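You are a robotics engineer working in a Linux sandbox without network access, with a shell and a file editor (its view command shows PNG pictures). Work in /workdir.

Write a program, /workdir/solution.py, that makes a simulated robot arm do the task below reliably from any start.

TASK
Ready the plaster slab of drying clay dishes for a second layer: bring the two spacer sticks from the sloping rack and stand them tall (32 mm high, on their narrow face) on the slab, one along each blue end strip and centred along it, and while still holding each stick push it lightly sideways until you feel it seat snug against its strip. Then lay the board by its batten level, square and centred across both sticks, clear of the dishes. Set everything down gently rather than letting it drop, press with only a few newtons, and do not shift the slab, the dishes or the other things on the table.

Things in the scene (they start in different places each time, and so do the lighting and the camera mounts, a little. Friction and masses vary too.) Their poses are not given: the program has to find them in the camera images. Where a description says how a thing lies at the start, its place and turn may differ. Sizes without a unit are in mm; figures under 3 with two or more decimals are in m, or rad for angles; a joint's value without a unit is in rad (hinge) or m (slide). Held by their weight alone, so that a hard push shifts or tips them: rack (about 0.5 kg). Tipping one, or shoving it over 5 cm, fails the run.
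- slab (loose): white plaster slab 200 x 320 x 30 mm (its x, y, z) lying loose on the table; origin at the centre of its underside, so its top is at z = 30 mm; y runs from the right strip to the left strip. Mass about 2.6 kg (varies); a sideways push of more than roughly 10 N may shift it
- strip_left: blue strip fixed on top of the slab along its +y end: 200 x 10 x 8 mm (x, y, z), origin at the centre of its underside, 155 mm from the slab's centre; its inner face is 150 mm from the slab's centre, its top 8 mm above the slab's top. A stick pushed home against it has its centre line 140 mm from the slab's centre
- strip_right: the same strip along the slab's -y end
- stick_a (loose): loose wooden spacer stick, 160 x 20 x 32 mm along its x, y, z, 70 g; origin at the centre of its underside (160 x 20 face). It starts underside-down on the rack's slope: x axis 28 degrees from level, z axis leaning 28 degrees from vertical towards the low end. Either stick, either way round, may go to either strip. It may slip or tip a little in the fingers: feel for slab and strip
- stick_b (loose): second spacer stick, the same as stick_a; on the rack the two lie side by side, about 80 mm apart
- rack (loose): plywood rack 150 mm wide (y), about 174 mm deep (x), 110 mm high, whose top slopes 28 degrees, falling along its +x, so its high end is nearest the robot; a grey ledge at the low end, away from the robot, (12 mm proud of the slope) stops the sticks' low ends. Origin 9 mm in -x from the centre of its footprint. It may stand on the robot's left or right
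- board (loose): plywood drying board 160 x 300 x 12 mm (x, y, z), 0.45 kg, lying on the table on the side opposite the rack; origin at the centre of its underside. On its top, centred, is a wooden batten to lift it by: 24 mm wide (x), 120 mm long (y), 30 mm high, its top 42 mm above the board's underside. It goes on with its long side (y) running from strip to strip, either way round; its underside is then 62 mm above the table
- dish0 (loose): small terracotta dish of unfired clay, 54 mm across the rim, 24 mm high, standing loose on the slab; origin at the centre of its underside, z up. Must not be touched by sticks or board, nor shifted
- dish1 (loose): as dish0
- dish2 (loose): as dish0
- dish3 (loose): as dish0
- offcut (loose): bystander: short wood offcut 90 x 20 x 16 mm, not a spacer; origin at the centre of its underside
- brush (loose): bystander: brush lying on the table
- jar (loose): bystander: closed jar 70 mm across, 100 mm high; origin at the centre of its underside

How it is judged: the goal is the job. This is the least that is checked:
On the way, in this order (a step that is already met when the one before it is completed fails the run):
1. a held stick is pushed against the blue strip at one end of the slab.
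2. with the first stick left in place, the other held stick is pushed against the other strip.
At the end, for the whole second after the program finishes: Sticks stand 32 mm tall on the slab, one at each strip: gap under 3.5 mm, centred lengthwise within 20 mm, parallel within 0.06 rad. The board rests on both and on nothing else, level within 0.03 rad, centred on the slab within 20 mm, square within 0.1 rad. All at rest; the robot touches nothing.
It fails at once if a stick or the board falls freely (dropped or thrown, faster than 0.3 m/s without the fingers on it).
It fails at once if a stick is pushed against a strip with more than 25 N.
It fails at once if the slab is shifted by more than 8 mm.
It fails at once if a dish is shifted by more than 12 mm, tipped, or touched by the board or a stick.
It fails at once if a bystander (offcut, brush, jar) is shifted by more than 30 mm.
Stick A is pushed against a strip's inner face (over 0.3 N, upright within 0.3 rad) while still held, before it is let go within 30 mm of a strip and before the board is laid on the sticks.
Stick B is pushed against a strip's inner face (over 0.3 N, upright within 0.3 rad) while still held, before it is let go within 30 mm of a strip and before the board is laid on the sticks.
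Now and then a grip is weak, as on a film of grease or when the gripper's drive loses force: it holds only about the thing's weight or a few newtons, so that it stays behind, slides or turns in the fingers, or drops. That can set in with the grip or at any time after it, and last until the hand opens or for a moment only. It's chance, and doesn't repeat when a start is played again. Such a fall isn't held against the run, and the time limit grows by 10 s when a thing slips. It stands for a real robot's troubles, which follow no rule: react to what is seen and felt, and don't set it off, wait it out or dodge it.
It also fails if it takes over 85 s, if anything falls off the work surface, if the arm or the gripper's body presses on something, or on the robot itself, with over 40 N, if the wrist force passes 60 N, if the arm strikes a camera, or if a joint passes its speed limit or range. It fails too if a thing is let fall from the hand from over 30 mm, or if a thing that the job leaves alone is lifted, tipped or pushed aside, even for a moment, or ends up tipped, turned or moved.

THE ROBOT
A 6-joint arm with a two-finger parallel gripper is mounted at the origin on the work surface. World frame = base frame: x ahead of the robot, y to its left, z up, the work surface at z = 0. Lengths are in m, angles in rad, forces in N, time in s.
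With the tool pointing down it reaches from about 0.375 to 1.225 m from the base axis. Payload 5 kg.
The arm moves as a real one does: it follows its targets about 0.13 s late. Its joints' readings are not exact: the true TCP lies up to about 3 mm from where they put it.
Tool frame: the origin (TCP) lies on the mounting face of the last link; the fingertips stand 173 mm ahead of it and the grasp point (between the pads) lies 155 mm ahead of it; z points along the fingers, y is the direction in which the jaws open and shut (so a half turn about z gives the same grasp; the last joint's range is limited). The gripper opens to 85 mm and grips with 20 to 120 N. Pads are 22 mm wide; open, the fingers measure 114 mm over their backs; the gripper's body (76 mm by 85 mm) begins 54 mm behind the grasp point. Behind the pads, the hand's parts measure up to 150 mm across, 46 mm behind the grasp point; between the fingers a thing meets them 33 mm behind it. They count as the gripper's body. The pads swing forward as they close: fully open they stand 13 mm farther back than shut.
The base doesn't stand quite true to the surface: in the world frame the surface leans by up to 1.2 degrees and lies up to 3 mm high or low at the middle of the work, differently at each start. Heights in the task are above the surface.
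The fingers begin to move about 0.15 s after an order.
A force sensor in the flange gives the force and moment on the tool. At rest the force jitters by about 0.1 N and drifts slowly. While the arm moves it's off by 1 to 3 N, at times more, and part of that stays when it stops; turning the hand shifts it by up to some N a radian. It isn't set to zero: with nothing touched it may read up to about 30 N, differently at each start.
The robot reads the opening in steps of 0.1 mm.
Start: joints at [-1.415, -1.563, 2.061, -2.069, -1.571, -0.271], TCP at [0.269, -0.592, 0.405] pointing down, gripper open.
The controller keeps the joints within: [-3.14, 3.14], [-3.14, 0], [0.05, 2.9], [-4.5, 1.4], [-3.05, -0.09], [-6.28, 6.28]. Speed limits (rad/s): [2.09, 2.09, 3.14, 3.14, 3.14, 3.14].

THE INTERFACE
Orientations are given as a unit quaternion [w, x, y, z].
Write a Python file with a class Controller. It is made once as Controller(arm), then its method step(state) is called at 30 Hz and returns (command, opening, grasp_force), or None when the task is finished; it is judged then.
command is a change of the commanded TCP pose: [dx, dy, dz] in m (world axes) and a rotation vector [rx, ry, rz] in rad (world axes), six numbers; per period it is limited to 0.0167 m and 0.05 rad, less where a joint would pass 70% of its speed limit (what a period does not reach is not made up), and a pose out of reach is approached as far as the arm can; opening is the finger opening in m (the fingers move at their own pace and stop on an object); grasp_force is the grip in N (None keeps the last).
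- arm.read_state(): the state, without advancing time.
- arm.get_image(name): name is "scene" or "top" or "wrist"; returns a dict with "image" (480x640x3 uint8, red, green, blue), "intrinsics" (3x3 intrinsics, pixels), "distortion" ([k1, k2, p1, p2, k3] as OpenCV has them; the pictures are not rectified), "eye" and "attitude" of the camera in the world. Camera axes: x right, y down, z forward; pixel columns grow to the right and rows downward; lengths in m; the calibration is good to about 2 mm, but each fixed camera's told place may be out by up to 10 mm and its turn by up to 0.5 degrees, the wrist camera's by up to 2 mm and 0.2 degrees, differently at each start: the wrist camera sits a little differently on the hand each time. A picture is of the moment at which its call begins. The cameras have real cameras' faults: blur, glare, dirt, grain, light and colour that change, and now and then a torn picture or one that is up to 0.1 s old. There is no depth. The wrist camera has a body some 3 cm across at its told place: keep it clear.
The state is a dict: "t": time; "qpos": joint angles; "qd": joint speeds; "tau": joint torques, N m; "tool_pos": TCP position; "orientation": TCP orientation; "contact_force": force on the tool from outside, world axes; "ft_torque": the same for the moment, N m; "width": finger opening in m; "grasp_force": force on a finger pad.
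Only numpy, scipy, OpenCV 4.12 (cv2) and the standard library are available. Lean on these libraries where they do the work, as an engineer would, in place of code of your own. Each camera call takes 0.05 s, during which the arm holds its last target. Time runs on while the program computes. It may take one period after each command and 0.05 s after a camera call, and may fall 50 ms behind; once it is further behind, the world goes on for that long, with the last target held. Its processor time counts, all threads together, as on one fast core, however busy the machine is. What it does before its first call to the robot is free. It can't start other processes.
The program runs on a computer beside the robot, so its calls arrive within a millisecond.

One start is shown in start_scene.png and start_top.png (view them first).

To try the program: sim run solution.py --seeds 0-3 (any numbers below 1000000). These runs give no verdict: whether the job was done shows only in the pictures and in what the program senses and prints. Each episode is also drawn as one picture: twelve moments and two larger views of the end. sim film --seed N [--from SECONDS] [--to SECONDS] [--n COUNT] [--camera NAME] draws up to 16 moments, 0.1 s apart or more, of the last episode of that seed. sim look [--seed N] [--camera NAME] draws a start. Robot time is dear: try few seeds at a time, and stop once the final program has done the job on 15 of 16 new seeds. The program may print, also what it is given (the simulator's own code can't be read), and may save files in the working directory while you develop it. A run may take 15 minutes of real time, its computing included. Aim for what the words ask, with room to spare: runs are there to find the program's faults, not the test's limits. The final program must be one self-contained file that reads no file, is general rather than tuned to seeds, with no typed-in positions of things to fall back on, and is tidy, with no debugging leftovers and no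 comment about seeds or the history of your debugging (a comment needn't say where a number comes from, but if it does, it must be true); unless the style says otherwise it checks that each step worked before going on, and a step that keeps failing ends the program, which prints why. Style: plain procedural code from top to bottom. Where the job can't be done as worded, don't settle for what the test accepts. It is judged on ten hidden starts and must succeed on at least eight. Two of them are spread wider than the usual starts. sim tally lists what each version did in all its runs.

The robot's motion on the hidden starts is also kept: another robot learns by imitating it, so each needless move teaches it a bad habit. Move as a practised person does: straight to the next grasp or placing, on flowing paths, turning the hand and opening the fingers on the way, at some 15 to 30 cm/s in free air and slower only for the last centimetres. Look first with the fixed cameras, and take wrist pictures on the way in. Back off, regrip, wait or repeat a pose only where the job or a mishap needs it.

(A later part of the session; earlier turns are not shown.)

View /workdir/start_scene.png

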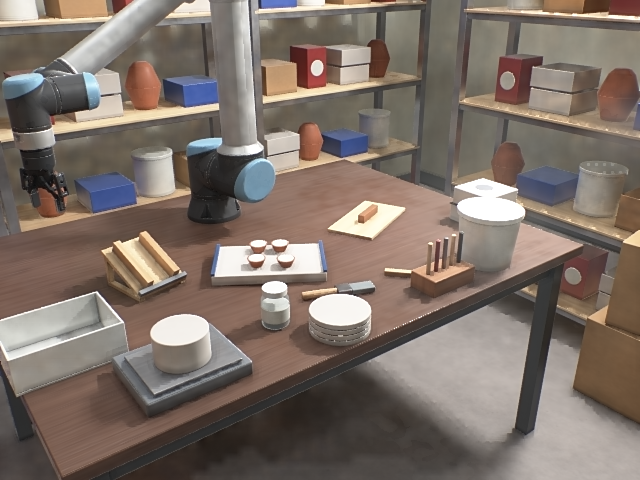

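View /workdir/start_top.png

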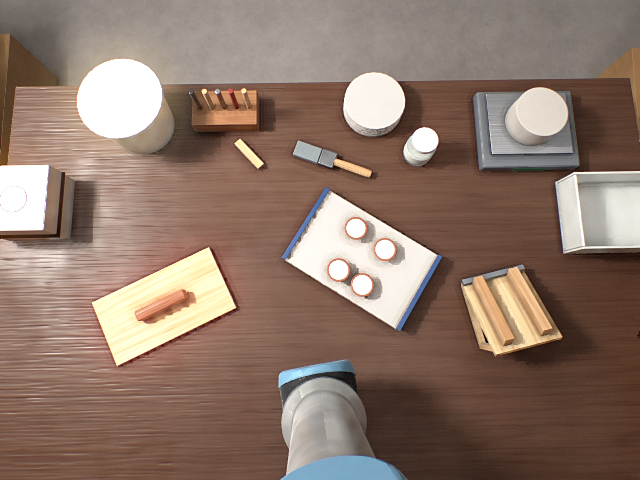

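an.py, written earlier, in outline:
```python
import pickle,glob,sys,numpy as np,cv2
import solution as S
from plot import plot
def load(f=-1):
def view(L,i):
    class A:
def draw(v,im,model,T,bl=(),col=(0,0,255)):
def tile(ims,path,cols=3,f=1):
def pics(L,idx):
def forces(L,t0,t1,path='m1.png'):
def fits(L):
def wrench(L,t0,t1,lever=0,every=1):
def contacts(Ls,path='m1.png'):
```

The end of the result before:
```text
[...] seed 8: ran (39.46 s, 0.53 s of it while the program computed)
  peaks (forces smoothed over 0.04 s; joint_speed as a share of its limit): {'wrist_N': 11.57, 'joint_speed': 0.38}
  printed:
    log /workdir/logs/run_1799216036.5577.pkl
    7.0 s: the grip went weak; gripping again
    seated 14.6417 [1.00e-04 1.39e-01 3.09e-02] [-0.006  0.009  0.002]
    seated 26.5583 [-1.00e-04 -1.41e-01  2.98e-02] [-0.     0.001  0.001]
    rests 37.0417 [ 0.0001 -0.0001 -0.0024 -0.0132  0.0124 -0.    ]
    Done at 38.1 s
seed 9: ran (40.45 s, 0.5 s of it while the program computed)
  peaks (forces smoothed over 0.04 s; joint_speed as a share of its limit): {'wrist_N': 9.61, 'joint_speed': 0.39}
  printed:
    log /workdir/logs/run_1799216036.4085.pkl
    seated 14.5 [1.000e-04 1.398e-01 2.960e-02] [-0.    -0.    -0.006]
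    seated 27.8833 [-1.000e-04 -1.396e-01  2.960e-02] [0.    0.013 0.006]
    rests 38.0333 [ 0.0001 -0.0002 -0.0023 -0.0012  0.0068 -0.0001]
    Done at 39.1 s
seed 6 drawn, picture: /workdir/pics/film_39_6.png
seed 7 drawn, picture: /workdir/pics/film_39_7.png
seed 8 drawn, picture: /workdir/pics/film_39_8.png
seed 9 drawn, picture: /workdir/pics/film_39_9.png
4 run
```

```bash
cd /workdir; python3 -c "
from an import *
Ls=[load(k) for k in range(-4,0)]; contacts(Ls)
for L in Ls: print(); fits(L)
phases(Ls[0],4,130)
"
```

View /workdir/m1.png

```text

2 2.69 RACK      q=0.84 pos [ 463.7 -466.4   56.6] d [ 6.8 -2.5 -8. ] [ 0.001  0.    -0.015]
2 2.69 RACK      q=0.86 pos [ 463.8 -466.5   56.7] d [-0.  -0.1  0.2] [ 0.007 -0.001  0.   ]
2 2.69 STICK_END q=0.96 pos [ 452.6 -427.3   57.1] d [-0.7  0.7  0. ] [-0.  0. -0.]
3 2.88 RACK      q=0.92 pos [ 463.1 -466.7   56. ] d [-0.3  0.  -1. ] [ 0.     0.    -0.001]
3 2.88 RACK      q=0.93 pos [ 463.1 -466.7   56.1] d [-0.  -0.1  0.1] [ 0.005 -0.001  0.   ]
3 2.88 STICK_END q=0.95 pos [ 452.1 -427.3   56.6] d [-0.6  0.3  0. ] [0. 0. 0.]
4 6.39 STICK     q=0.74 pos [ 477.5 -187.7  138.8] d [0.6 0.9 0.3] [-0.    -0.    -0.003]
4 6.39 SLAB      q=0.76 pos [524.8 -75.   -0.3] d [-0.6  3.  -0.3] [-0.     0.    -0.009]
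4 6.39 SLAB      q=0.77 pos [524.8 -75.   -0.4] d [-0.  -0.  -0.1] [-0.001  0.002 -0.   ]
5 6.58 STICK     q=0.77 pos [ 475.4 -187.3  121.9] d [0.6 0.9 0.3] [-0.    -0.001 -0.004]
5 6.58 SLAB      q=0.82 pos [524.8 -75.   -0.5] d [-0.   0.1 -0.1] [-0.     0.    -0.001]
5 6.58 SLAB      q=0.82 pos [524.7 -75.   -0.6] d [-0.  -0.  -0.1] [-0.001  0.001 -0.   ]
6 12.89 STICK     q=0.65 pos [ 460.2 -199.9   25.3] d [ 0.5 -0.7 -4.4] [ 0.    -0.002 -0.001]
7 14.51 RACK      q=0.79 pos [ 464.8 -466.7   60.2] d [-0.5 -0.4  4.4] [-0.  0. -0.]
7 14.51 RACK      q=0.79 pos [ 464.8 -466.7   60.2] d [-0.  0. -0.] [-0.     0.002 -0.   ]
7 14.51 STICK_END q=0.74 pos [ 477.6 -504.2   58.4] d [ 3.2  0.5 -0.2] [ 0. -0.  0.]
8 14.69 RACK      q=0.89 pos [ 463.4 -466.9   56.7] d [ 0.4  0.2 -3.7] [ 0.001 -0.001  0.002]
8 14.69 RACK      q=0.92 pos [ 463.5 -467.    56.7] d [ 0.  -0.1  0. ] [ 0.004 -0.007 -0.   ]
8 14.69 STICK_END q=0.96 pos [ 474.1 -505.4   56.2] d [ 0.5 -0.4 -0. ] [ 0. -0.  0.]
9 14.88 RACK      q=0.92 pos [ 463.9 -467.    57.1] d [ 0.2 -0.1  0.5] [-0. -0. -0.]
9 14.88 RACK      q=0.92 pos [ 463.9 -467.    57.1] d [0. 0. 0.] [-0.001 -0.    -0.   ]
9 14.88 STICK_END q=0.93 pos [ 474.3 -505.6   56.7] d [ 0.2 -0.1 -0. ] [-0. -0.  0.]
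10 19.23 STICK     q=0.79 pos [586.   23.1 138.2] d [0.6 1.  0.4] [-0.    -0.003 -0.   ]
10 19.23 SLAB      q=0.71 pos [525.4 -74.8  -2.1] d [ 0.5  0.4 -1.5] [ 0.001 -0.    -0.001]
10 19.23 SLAB      q=0.72 pos [525.4 -74.8  -1.7] d [ 0.  -0.   0.4] [ 0.007 -0.002  0.   ]
11 19.41 STICK     q=0.89 pos [586.9  29.5 120.5] d [ 0.4  0.9 -0.2] [-0.     0.    -0.001]
11 19.41 SLAB      q=0.80 pos [525.  -75.7  -0.7] d [ 0.1 -0.9  1. ] [ 0. -0.  0.]
11 19.41 SLAB      q=0.80 pos [525.1 -75.7  -0.4] d [ 0.  -0.   0.3] [ 0.003 -0.003 -0.   ]
12 23.56 STICK     q=0.88 pos [589.8  47.9  29.5] d [ 0.1 -0.2 -1.4] [ 0.    -0.     0.002]
13 25.74 BOARD     q=0.65 pos [490.6 418.4   7.2] d [-3.8 -0.6  7.2] [ 0.001 -0.001 -0.018]
13 25.74 BOARD     q=0.67 pos [490.5 418.2   7.3] d [-0.3  0.   0.1] [ 0.003 -0.005 -0.001]
14 25.93 BOARD     q=0.75 pos [490.5 418.9   5.8] d [ 0.6  0.3 -1.5] [ 0.001 -0.001 -0.002]
14 25.93 BOARD     q=0.76 pos [490.5 419.    5.7] d [ 0.1  0.  -0.1] [ 0.003 -0.004 -0.   ]
15 30.01 BOARD     q=0.67 pos [518.    9.3 123.8] d [ 0.2  0.7 -0. ] [ 0.005 -0.002  0.001]
15 30.01 BOARD     q=0.66 pos [518.    9.3 123.8] d [ 0.2  0.7 -0. ] [ 0.005 -0.004  0.001]
16 30.19 BOARD     q=0.74 pos [520.7 -29.1 123.9] d [0.3 0.5 0.6] [ 0.004 -0.002  0.001]
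17 34.88 BOARD     q=0.68 pos [523.9 -76.   58.4] d [ 0.   0.7 -4.5] [0.006 0.001 0.003]

2 4.51 RACK      q=0.77 pos [435.8 317.8  72.3] d [ 7.3  0.4 10.1] [ 0.     0.001 -0.006]
2 4.51 RACK      q=0.78 pos [435.7 317.7  72.2] d [-0.  -0.  -0.1] [0.002 0.005 0.001]
2 4.51 STICK_END q=0.91 pos [443.6 282.9  71.8] d [ 0.8  4.3 -0. ] [-0. -0. -0.]
3 4.69 RACK      q=0.79 pos [435.1 318.2  71.3] d [-0.   0.6 -1.1] [-0.     0.001 -0.001]
3 4.69 RACK      q=0.81 pos [435.  318.2  71. ] d [ 0.   0.  -0.2] [0.001 0.007 0.   ]
3 4.69 STICK_END q=0.95 pos [442.7 283.2  70.8] d [ 0.6 -0.1 -0. ] [-0. -0. -0.]
4 8.31 STICK     q=0.91 pos [621.1 109.8 138.2] d [ 0.9 -0.5 -0.5] [ 0.     0.005 -0.002]
4 8.31 SLAB      q=0.71 pos [545.9  21.4   6.6] d [-3.6  1.5  6.6] [-0.     0.    -0.015]
4 8.31 SLAB      q=0.71 pos [545.9  21.4   6.6] d [-0.   0.  -0.1] [0.001 0.002 0.   ]
5 8.49 STICK     q=0.89 pos [623.7 111.3 121.1] d [ 0.8 -0.4 -0.5] [ 0.     0.005 -0.002]
5 8.49 SLAB      q=0.78 pos [546.4  21.3   5.5] d [ 0.4  0.2 -1.1] [0.    0.    0.001]
5 8.49 SLAB      q=0.78 pos [546.4  21.4   5.3] d [-0.1  0.  -0.2] [ 0.001  0.001 -0.   ]
6 14.07 STICK     q=0.88 pos [631.1 133.1  32.7] d [ 0.8  0.2 -2.7] [-0.    -0.     0.001]
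7 15.66 RACK      q=0.75 pos [435.8 318.4  72.8] d [-0.2  0.   1.9] [-0.    -0.001  0.001]
7 15.66 RACK      q=0.77 pos [435.6 318.5  72.5] d [ 0.   0.1 -0.4] [-0.007 -0.008  0.   ]
7 15.66 STICK_END q=0.90 pos [427.5 361.2  71.7] d [ 1.1  3.5 -0. ] [-0. -0. -0.]
8 15.84 RACK      q=0.83 pos [434.8 318.5  71.1] d [ 0.   0.2 -1.6] [ 0.001  0.001 -0.001]
8 15.84 RACK      q=0.87 pos [434.7 318.4  70.9] d [ 0.  -0.1 -0.2] [ 0.004  0.009 -0.   ]
8 15.84 STICK_END q=0.95 pos [425.7 361.3  70.8] d [-0.1  0.3  0. ] [-0.  0. -0.]
9 19.99 STICK     q=0.87 pos [484.1 -76.3 143.5] d [ 3.1 -0.5 -0.3] [ 0.     0.002 -0.001]
9 19.99 SLAB      q=0.74 pos [547.1  22.3   8. ] d [0.  1.1 2.7] [-0.  0. -0.]
9 19.99 SLAB      q=0.74 pos [547.   22.3   8.1] d [-0.  -0.1  0. ] [-0.005 -0.    -0.   ]
10 20.18 STICK     q=0.87 pos [481.5 -80.9 126.3] d [ 3.1 -0.5 -0.4] [ 0.     0.002 -0.   ]
10 20.18 SLAB      q=0.79 pos [546.6  22.3   5.1] d [-0.3 -0.2 -3. ] [-0.    -0.     0.002]
10 20.18 SLAB      q=0.81 pos [546.6  22.2   5.2] d [ 0.  -0.1  0.1] [-0.004  0.     0.   ]
11 24.19 STICK     q=0.77 pos [466.3 -92.6  32.7] d [ 4.1 -0.2 -3.6] [ 0.    -0.003 -0.001]
12 26.34 BOARD     q=0.60 pos [ 520.4 -357.2    2.7] d [3.8 2.9 2.7] [-0.     0.003 -0.03 ]
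12 26.34 BOARD     q=0.68 pos [ 520.9 -356.7    2.4] d [ 0.7  0.  -0.3] [-0.002  0.013 -0.   ]
13 26.52 BOARD     q=0.67 pos [ 520.7 -357.3    2.1] d [-0.5 -0.3 -0.3] [-0.001  0.002  0.002]
13 26.52 BOARD     q=0.70 pos [ 520.8 -357.2    2.1] d [0.1 0.1 0. ] [-0.005  0.005  0.   ]
14 30.18 BOARD     q=0.65 pos [539.9 -62.6 130.4] d [-0.4  1.1  0.5] [-0.001 -0.01   0.002]
14 30.18 BOARD     q=0.65 pos [540.  -62.6 130.3] d [-0.4  1.1  0.4] [-0.001 -0.012  0.002]
15 30.36 BOARD     q=0.70 pos [542.4 -24.4 130.3] d [-0.5  1.1  0.3] [-0.001 -0.007  0.001]
15 30.36 BOARD     q=0.70 pos [542.4 -24.4 130.3] d [-0.5  1.1  0.2] [-0.001 -0.008  0.001]
16 35.74 BOARD     q=0.68 pos [544.5  22.8  67.4] d [-0.8  2.4 -2.7] [ 0.005 -0.003  0.003]

2 5.03 RACK      q=0.70 pos [447.4 452.9  67.8] d [-16.9  -0.5  -7.9] [-0.     0.    -0.017]
2 5.03 RACK      q=0.70 pos [447.3 452.9  67.7] d [ 0.   0.  -0.1] [ 0.     0.002 -0.   ]
2 5.03 STICK_END q=0.01 pos [460.3 415.   68.1] d [-0.1 -0.   0. ] [0. 0. 0.]
3 5.22 RACK      q=0.70 pos [446.6 453.   67.2] d [-0.3  0.3 -0.7] [ 0.     0.    -0.001]
3 5.22 RACK      q=0.70 pos [446.6 452.9  67.1] d [-0.  -0.  -0.1] [0.002 0.004 0.   ]
3 5.22 STICK_END q=0.01 pos [459.6 415.2  67.4] d [ 0.   0.1 -0. ] [ 0. -0.  0.]
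4 9.30 STICK     q=0.65 pos [621.5  37.9 138.9] d [-0.2 -0.2  0.1] [ 0.    -0.003  0.008]
4 9.30 STICK     q=0.53 pos [622.1  38.  138.2] d [ 0.3 -0.1 -0.6] [ 0.    -0.022  0.007]
4 9.30 SLAB      q=0.89 pos [606.7 -85.2   1.4] d [-9.3 -3.2  1.4] [-0.     0.     0.022]
4 9.30 SLAB      q=0.90 pos [606.7 -85.2   1.4] d [ 0. -0. -0.] [-0.001  0.     0.   ]
5 9.48 STICK     q=0.63 pos [621.1  38.2 121.7] d [-0.4 -0.2 -0. ] [ 0.    -0.002  0.008]
5 9.48 STICK     q=0.51 pos [622.9  38.3 119.8] d [ 1.3 -0.1 -1.9] [-0.    -0.051  0.006]
5 9.48 SLAB      q=0.87 pos [606.5 -85.1   0.7] d [-0.2  0.1 -0.7] [-0.     0.    -0.001]
5 9.48 SLAB      q=0.88 pos [606.5 -85.1   0.6] d [-0.  -0.  -0.1] [-0.002  0.    -0.   ]
6 15.17 STICK     q=0.84 pos [615.6  54.9  27.7] d [12.1 -0.3 -2.5] [ 0.    -0.002  0.004]
7 17.45 RACK      q=0.72 pos [447.2 453.2  69. ] d [-0.3  0.1  1.9] [0.    0.    0.003]
7 17.45 RACK      q=0.72 pos [447.2 453.2  69. ] d [ 0. -0.  0.] [0.    0.002 0.   ]
7 17.45 STICK_END q=0.03 pos [433.9 491.2  68.9] d [-0.1  0.2  0. ] [-0.  0. -0.]
8 17.63 RACK      q=0.72 pos [446.5 453.   67.8] d [-0.1  0.1 -1.4] [-0.     0.    -0.001]
8 17.63 RACK      q=0.72 pos [446.4 453.   67.7] d [ 0.   0.  -0.1] [-0.001  0.003 -0.   ]
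8 17.63 STICK_END q=0.01 pos [433.3 491.1  67.5] d [ 0.1  0.3 -0. ] [-0. -0. -0.]
9 22.75 STICK     q=0.52 pos [ 615.6 -199.   140.3] d [ 0.3 -0.6  0.5] [ 0.    -0.001 -0.008]
9 22.75 STICK     q=0.62 pos [ 619.1 -199.1  143.8] d [ 3.8 -0.8  4. ] [ 0.     0.049 -0.006]
9 22.75 SLAB      q=0.75 pos [607.1 -85.    0.6] d [0.6 0.1 0. ] [-0.    -0.     0.002]
9 22.75 SLAB      q=0.76 pos [607.1 -85.    1. ] d [ 0.  -0.   0.4] [-0.005 -0.002 -0.   ]
10 22.93 STICK     q=0.56 pos [ 616.6 -205.5  123.1] d [ 1.7 -0.6  0.4] [ 0.     0.001 -0.007]
10 22.93 STICK     q=0.65 pos [ 619.3 -205.6  126.2] d [ 4.4 -0.8  3.5] [ 0.     0.056 -0.005]
10 22.93 SLAB      q=0.83 pos [607.  -84.8   0.6] d [-0.1  0.2 -0.4] [-0.    -0.     0.001]
10 22.93 SLAB      q=0.84 pos [607.  -84.8   0.8] d [-0.  -0.   0.2] [-0.004 -0.    -0.   ]
11 28.55 STICK     q=0.88 pos [ 622.6 -224.5   29.4] d [12.2 -0.4 -3.2] [ 0.     0.001 -0.001]
12 29.87 BOARD     q=0.63 pos [ 435.5 -375.8    4.6] d [-7.9 -3.5  4.6] [ 0.001  0.002 -0.018]
12 29.87 BOARD     q=0.66 pos [ 436.4 -375.9    4.6] d [0.9 0.  0. ] [ 0.006  0.007 -0.002]
13 30.05 BOARD     q=0.70 pos [ 436.1 -376.1    2.9] d [-0.2 -0.3 -1.7] [0. 0. 0.]
13 30.05 BOARD     q=0.71 pos [ 436.1 -376.1    3. ] d [-0.  0.  0.] [ 0.001  0.001 -0.   ]
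14 34.17 BOARD     q=0.63 pos [ 576.7 -132.2  123.8] d [-1.4 -1.3  0.2] [-0.002 -0.007  0.001]
14 34.17 BOARD     q=0.63 pos [ 576.6 -132.2  123.6] d [-1.4 -1.3 -0. ] [-0.002 -0.012  0.002]
15 34.35 BOARD     q=0.70 pos [ 590.1 -109.3  123.7] d [-1.5 -1.1  0.4] [-0.002 -0.004 -0.001]
16 39.10 BOARD     q=0.68 pos [606.8 -82.6  64.1] d [-2.  -0.1  1.2] [ 0.011 -0.002  0.   ]

2 4.62 RACK      q=0.87 pos [448.9 401.9  65.1] d [-0.5  5.1 -2.1] [-0.     0.001 -0.007]
2 4.62 RACK      q=0.87 pos [448.8 401.9  65.1] d [-0.   0.  -0.1] [-0.001  0.003  0.   ]
2 4.62 STICK_END q=0.86 pos [439.2 367.7  65. ] d [ 0.4  4.5 -0. ] [-0.  0. -0.]
3 4.81 RACK      q=0.88 pos [448.4 402.7  64.1] d [-0.1  0.6 -1.1] [-0.001  0.001 -0.002]
3 4.81 RACK      q=0.91 pos [448.4 402.8  64.1] d [-0.   0.1 -0. ] [-0.004  0.006  0.001]
3 4.81 STICK_END q=0.96 pos [438.5 368.3  64.3] d [ 0.2 -0.3 -0. ] [-0.  0. -0.]
4 10.09 STICK     q=0.68 pos [456.8 123.6 137.4] d [ 2.2  0.7 -1.1] [-0.     0.007 -0.002]
4 10.09 STICK     q=0.87 pos [456.  123.1 132. ] d [ 1.3  0.5 -6.5] [-0.    -0.021 -0.001]
4 10.09 SLAB      q=0.73 pos [505.   14.4   0.9] d [-2.4  1.8  0.9] [-0.     0.     0.012]
4 10.09 SLAB      q=0.73 pos [505.   14.3   0.8] d [-0.1  0.  -0.1] [-0.001  0.003  0.   ]
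5 10.28 STICK     q=0.68 pos [452.8 122.  120.7] d [ 0.4  0.7 -0.9] [-0.     0.006 -0.003]
5 10.28 STICK     q=0.86 pos [453.7 122.3 114.8] d [ 1.3  0.5 -6.8] [-0.    -0.017 -0.   ]
5 10.28 SLAB      q=0.84 pos [500.1  22.5   0.4] d [-0.   9.5 -0.3] [ 0. -0.  0.]
5 10.28 SLAB      q=0.83 pos [500.1  22.5   0.6] d [ 0.  -0.   0.2] [ 0.001 -0.001  0.   ]
6 10.46 STICK     q=0.66 pos [449.1 124.2 104.8] d [0.5 0.8 0. ] [-0.     0.002 -0.002]
6 10.46 STICK     q=0.86 pos [453.6 126.4  98.6] d [ 5.5  0.5 -6.2] [-0.     0.008  0.   ]
6 10.46 SLAB      q=0.84 pos [500.1  22.4   0.6] d [-0.1 -0.  -0. ] [ 0. -0.  0.]
6 10.46 SLAB      q=0.84 pos [500.1  22.4   0.7] d [ 0.  -0.   0.1] [ 0.    -0.001 -0.   ]
7 15.31 STICK     q=0.87 pos [429.5 143.5  29.3] d [ 1.1  0.2 -1.4] [-0.    -0.001 -0.002]
8 16.89 RACK      q=0.77 pos [450.1 402.7  68. ] d [-0.5  0.4  4.2] [0.    0.    0.003]
8 16.89 RACK      q=0.76 pos [449.8 402.9  67.2] d [ 0.2  0.1 -0.9] [-0.007 -0.006 -0.001]
8 16.89 STICK_END q=0.67 pos [462.1 440.3  65.7] d [ 1.8 -0.6 -0.1] [ 0. -0.  0.]
9 17.07 RACK      q=0.88 pos [448.7 403.1  64.7] d [ 0.1 -0.1 -2.7] [ 0.     0.001 -0.001]
9 17.07 RACK      q=0.89 pos [448.6 403.1  64.6] d [ 0.  -0.1 -0.1] [ 0.002  0.004 -0.   ]
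9 17.07 STICK_END q=0.92 pos [459.9 442.6  64.2] d [-0.1  1.7  0. ] [-0.  0. -0.]
10 21.49 STICK     q=0.80 pos [565.3 -69.5 143.1] d [0.6 0.8 0.4] [-0.    -0.    -0.003]
10 21.49 SLAB      q=0.70 pos [501.5  22.5  -0.4] d [ 1.3 -0.7 -1.1] [-0.    -0.     0.001]
10 21.49 SLAB      q=0.70 pos [501.5  22.5  -0.3] d [0.  0.  0.1] [-0.001 -0.001  0.   ]
11 21.68 STICK     q=0.79 pos [566.5 -76.2 126.4] d [ 0.5  0.8 -0. ] [-0.     0.002 -0.003]
11 21.68 SLAB      q=0.88 pos [501.1  23.2   0.5] d [-0.   0.8  0.8] [-0. -0. -0.]
11 21.68 SLAB      q=0.88 pos [501.1  23.2   0.6] d [-0.  -0.   0.2] [-0.003 -0.    -0.   ]
12 27.23 STICK     q=0.79 pos [573.3 -97.1  27.5] d [ 0.5 -0.3 -3.7] [-0.     0.    -0.001]
13 28.91 BOARD     q=0.51 pos [ 480.8 -393.3    0.9] d [3.4 8.6 0.9] [0.001 0.001 0.02 ]
13 28.91 BOARD     q=0.56 pos [ 481.1 -393.3    0.5] d [ 0.2 -0.2 -0.4] [ 0.016  0.005 -0.   ]
14 29.09 BOARD     q=0.64 pos [ 480.  -394.5   -0.1] d [-1.6 -0.2 -0.6] [0.001 0.001 0.001]
14 29.09 BOARD     q=0.65 pos [ 480.6 -394.    -0.1] d [ 0.8 -0.   0. ] [ 0.004  0.007 -0.   ]
15 33.24 BOARD     q=0.60 pos [497.4 -42.5 124.1] d [0.5 0.3 0.7] [-0.003 -0.005  0.   ]
15 33.24 BOARD     q=0.63 pos [497.7 -44.2 123.8] d [-1.2  0.5  0.4] [-0.005 -0.011  0.   ]
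16 33.42 BOARD     q=0.65 pos [498.9 -11.4 124.2] d [0.6 0.2 0.8] [-0.002 -0.003  0.   ]
16 33.42 BOARD     q=0.65 pos [498.9 -11.4 124.2] d [0.6 0.2 0.9] [-0.002 -0.003  0.   ]
17 38.11 BOARD     q=0.61 pos [499.2  22.1  64.2] d [1.1 1.6 0.9] [ 0.008 -0.    -0.001]
release 12.39
    [-0.27  5.03  0.85] [0.  0.2 0.3] [-0.041  0.01  -0.005]
    [-0.18  5.05  0.45] [-0.2  0.3  1.8] [-0.015  0.09  -0.016]
    [-0.15  5.06  0.23] [-0.9  0.5  3.5] [ 0.034  0.094 -0.025]
    [-0.    5.   -0.01] [-1.7  0.7  6.2] [0.04  0.049 0.005]
    [0.11 4.78 0.07] [-0.   0.5  0.7] [-0.074 -0.001 -0.009]
    [-0.01  4.36  0.17] [-0.1  0.2  0.1] [-0.018 -0.008 -0.011]
    [-0.02  3.94  0.19] [-0.1  0.4  0.1] [-0.085 -0.007 -0.003]
    [-0.05  3.5   0.11] [0.1 0.7 0.3] [-0.137  0.07  -0.005]
    [-0.04  3.01  0.08] [-0.1  0.7  0.8] [-0.114  0.037 -0.017]
    [-0.01  2.56  0.04] [0.1 0.6 1. ] [-0.049  0.109 -0.015]
    [-0.02  2.08  0.01] [0.3 0.7 0.8] [-0.124  0.162 -0.017]
    [-0.02  1.59  0.03] [0.5 0.5 0.8] [-0.039  0.199 -0.021]
    [-0.01  1.14  0.03] [0.5 0.4 0.8] [-0.02   0.197 -0.016]
    [-0.03  0.7  -0.01] [0.4 0.6 0.6] [-0.075  0.181 -0.016]
    [0.03 0.21 0.03] [0.6 2.1 1.2] [-0.123  0.22  -0.042]
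    [ 0.01 -0.08 -0.03] [0.9 3.6 1.3] [-0.078  0.233 -0.044]
    [-0.04  0.02 -0.04] [1.3 3.2 0.3] [-0.069  0.24  -0.018]
    [0.01 0.03 0.02] [0.8 1.7 0.2] [-0.061  0.172 -0.005]
release 23.06
    [-0.32 -2.98  0.87] [-0.  -0.1  0.3] [ 0.031 -0.013  0.005]
    [-0.35 -3.01  0.31] [ 0.  -0.3  1.6] [0.046 0.068 0.019]
    [-0.22 -3.02  0.11] [-0.1 -0.7  2.4] [0.091 0.121 0.035]
    [-0.12 -3.01 -0.15] [-2.6 -0.7  8.1] [ 0.054 -0.005  0.026]
    [ 0.18 -2.9  -0.14] [-0.5 -0.3  3.6] [0.066 0.03  0.011]
    [ 0.06 -2.74 -0.01] [ 0.2 -0.2  0.3] [0.021 0.058 0.01 ]
    [-0.1  -2.36 -0.08] [-0.  -0.3  0.7] [0.01  0.012 0.013]
    [-0.04 -1.91 -0.07] [ 0.  -0.6  1.1] [0.036 0.033 0.002]
    [-0.01 -1.41 -0.05] [ 0.1 -0.6  1.2] [0.045 0.041 0.007]
    [-0.03 -0.98 -0.07] [ 0.3 -0.7  1.2] [0.092 0.087 0.006]
    [ 0.02 -0.51 -0.03] [ 0.2 -0.7  1.1] [0.076 0.073 0.006]
    [-0.01 -0.06 -0.06] [-0.6 -3.3  2.8] [0.058 0.039 0.01 ]
    [-0.01  0.08 -0.02] [ 0.4 -3.2  0.9] [0.022 0.036 0.008]
    [ 0.01 -0.01  0.03] [ 0.7 -2.9  0. ] [-0.034  0.046 -0.003]
    [0. 0. 0.] [-0.  -0.6  0.4] [-0.022 -0.032 -0.002]
release 33.98
    [-0.15  0.91  0.73] [-0.4  2.2  3.4] [-0.29  -0.01  -0.028]
    [-0.06  0.46 -0.04] [-1.   5.2 14.9] [-0.65  -0.096 -0.021]
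    [-0.    0.   -0.01] [-1.2  1.7  8.1] [-0.584 -0.223  0.009]
```

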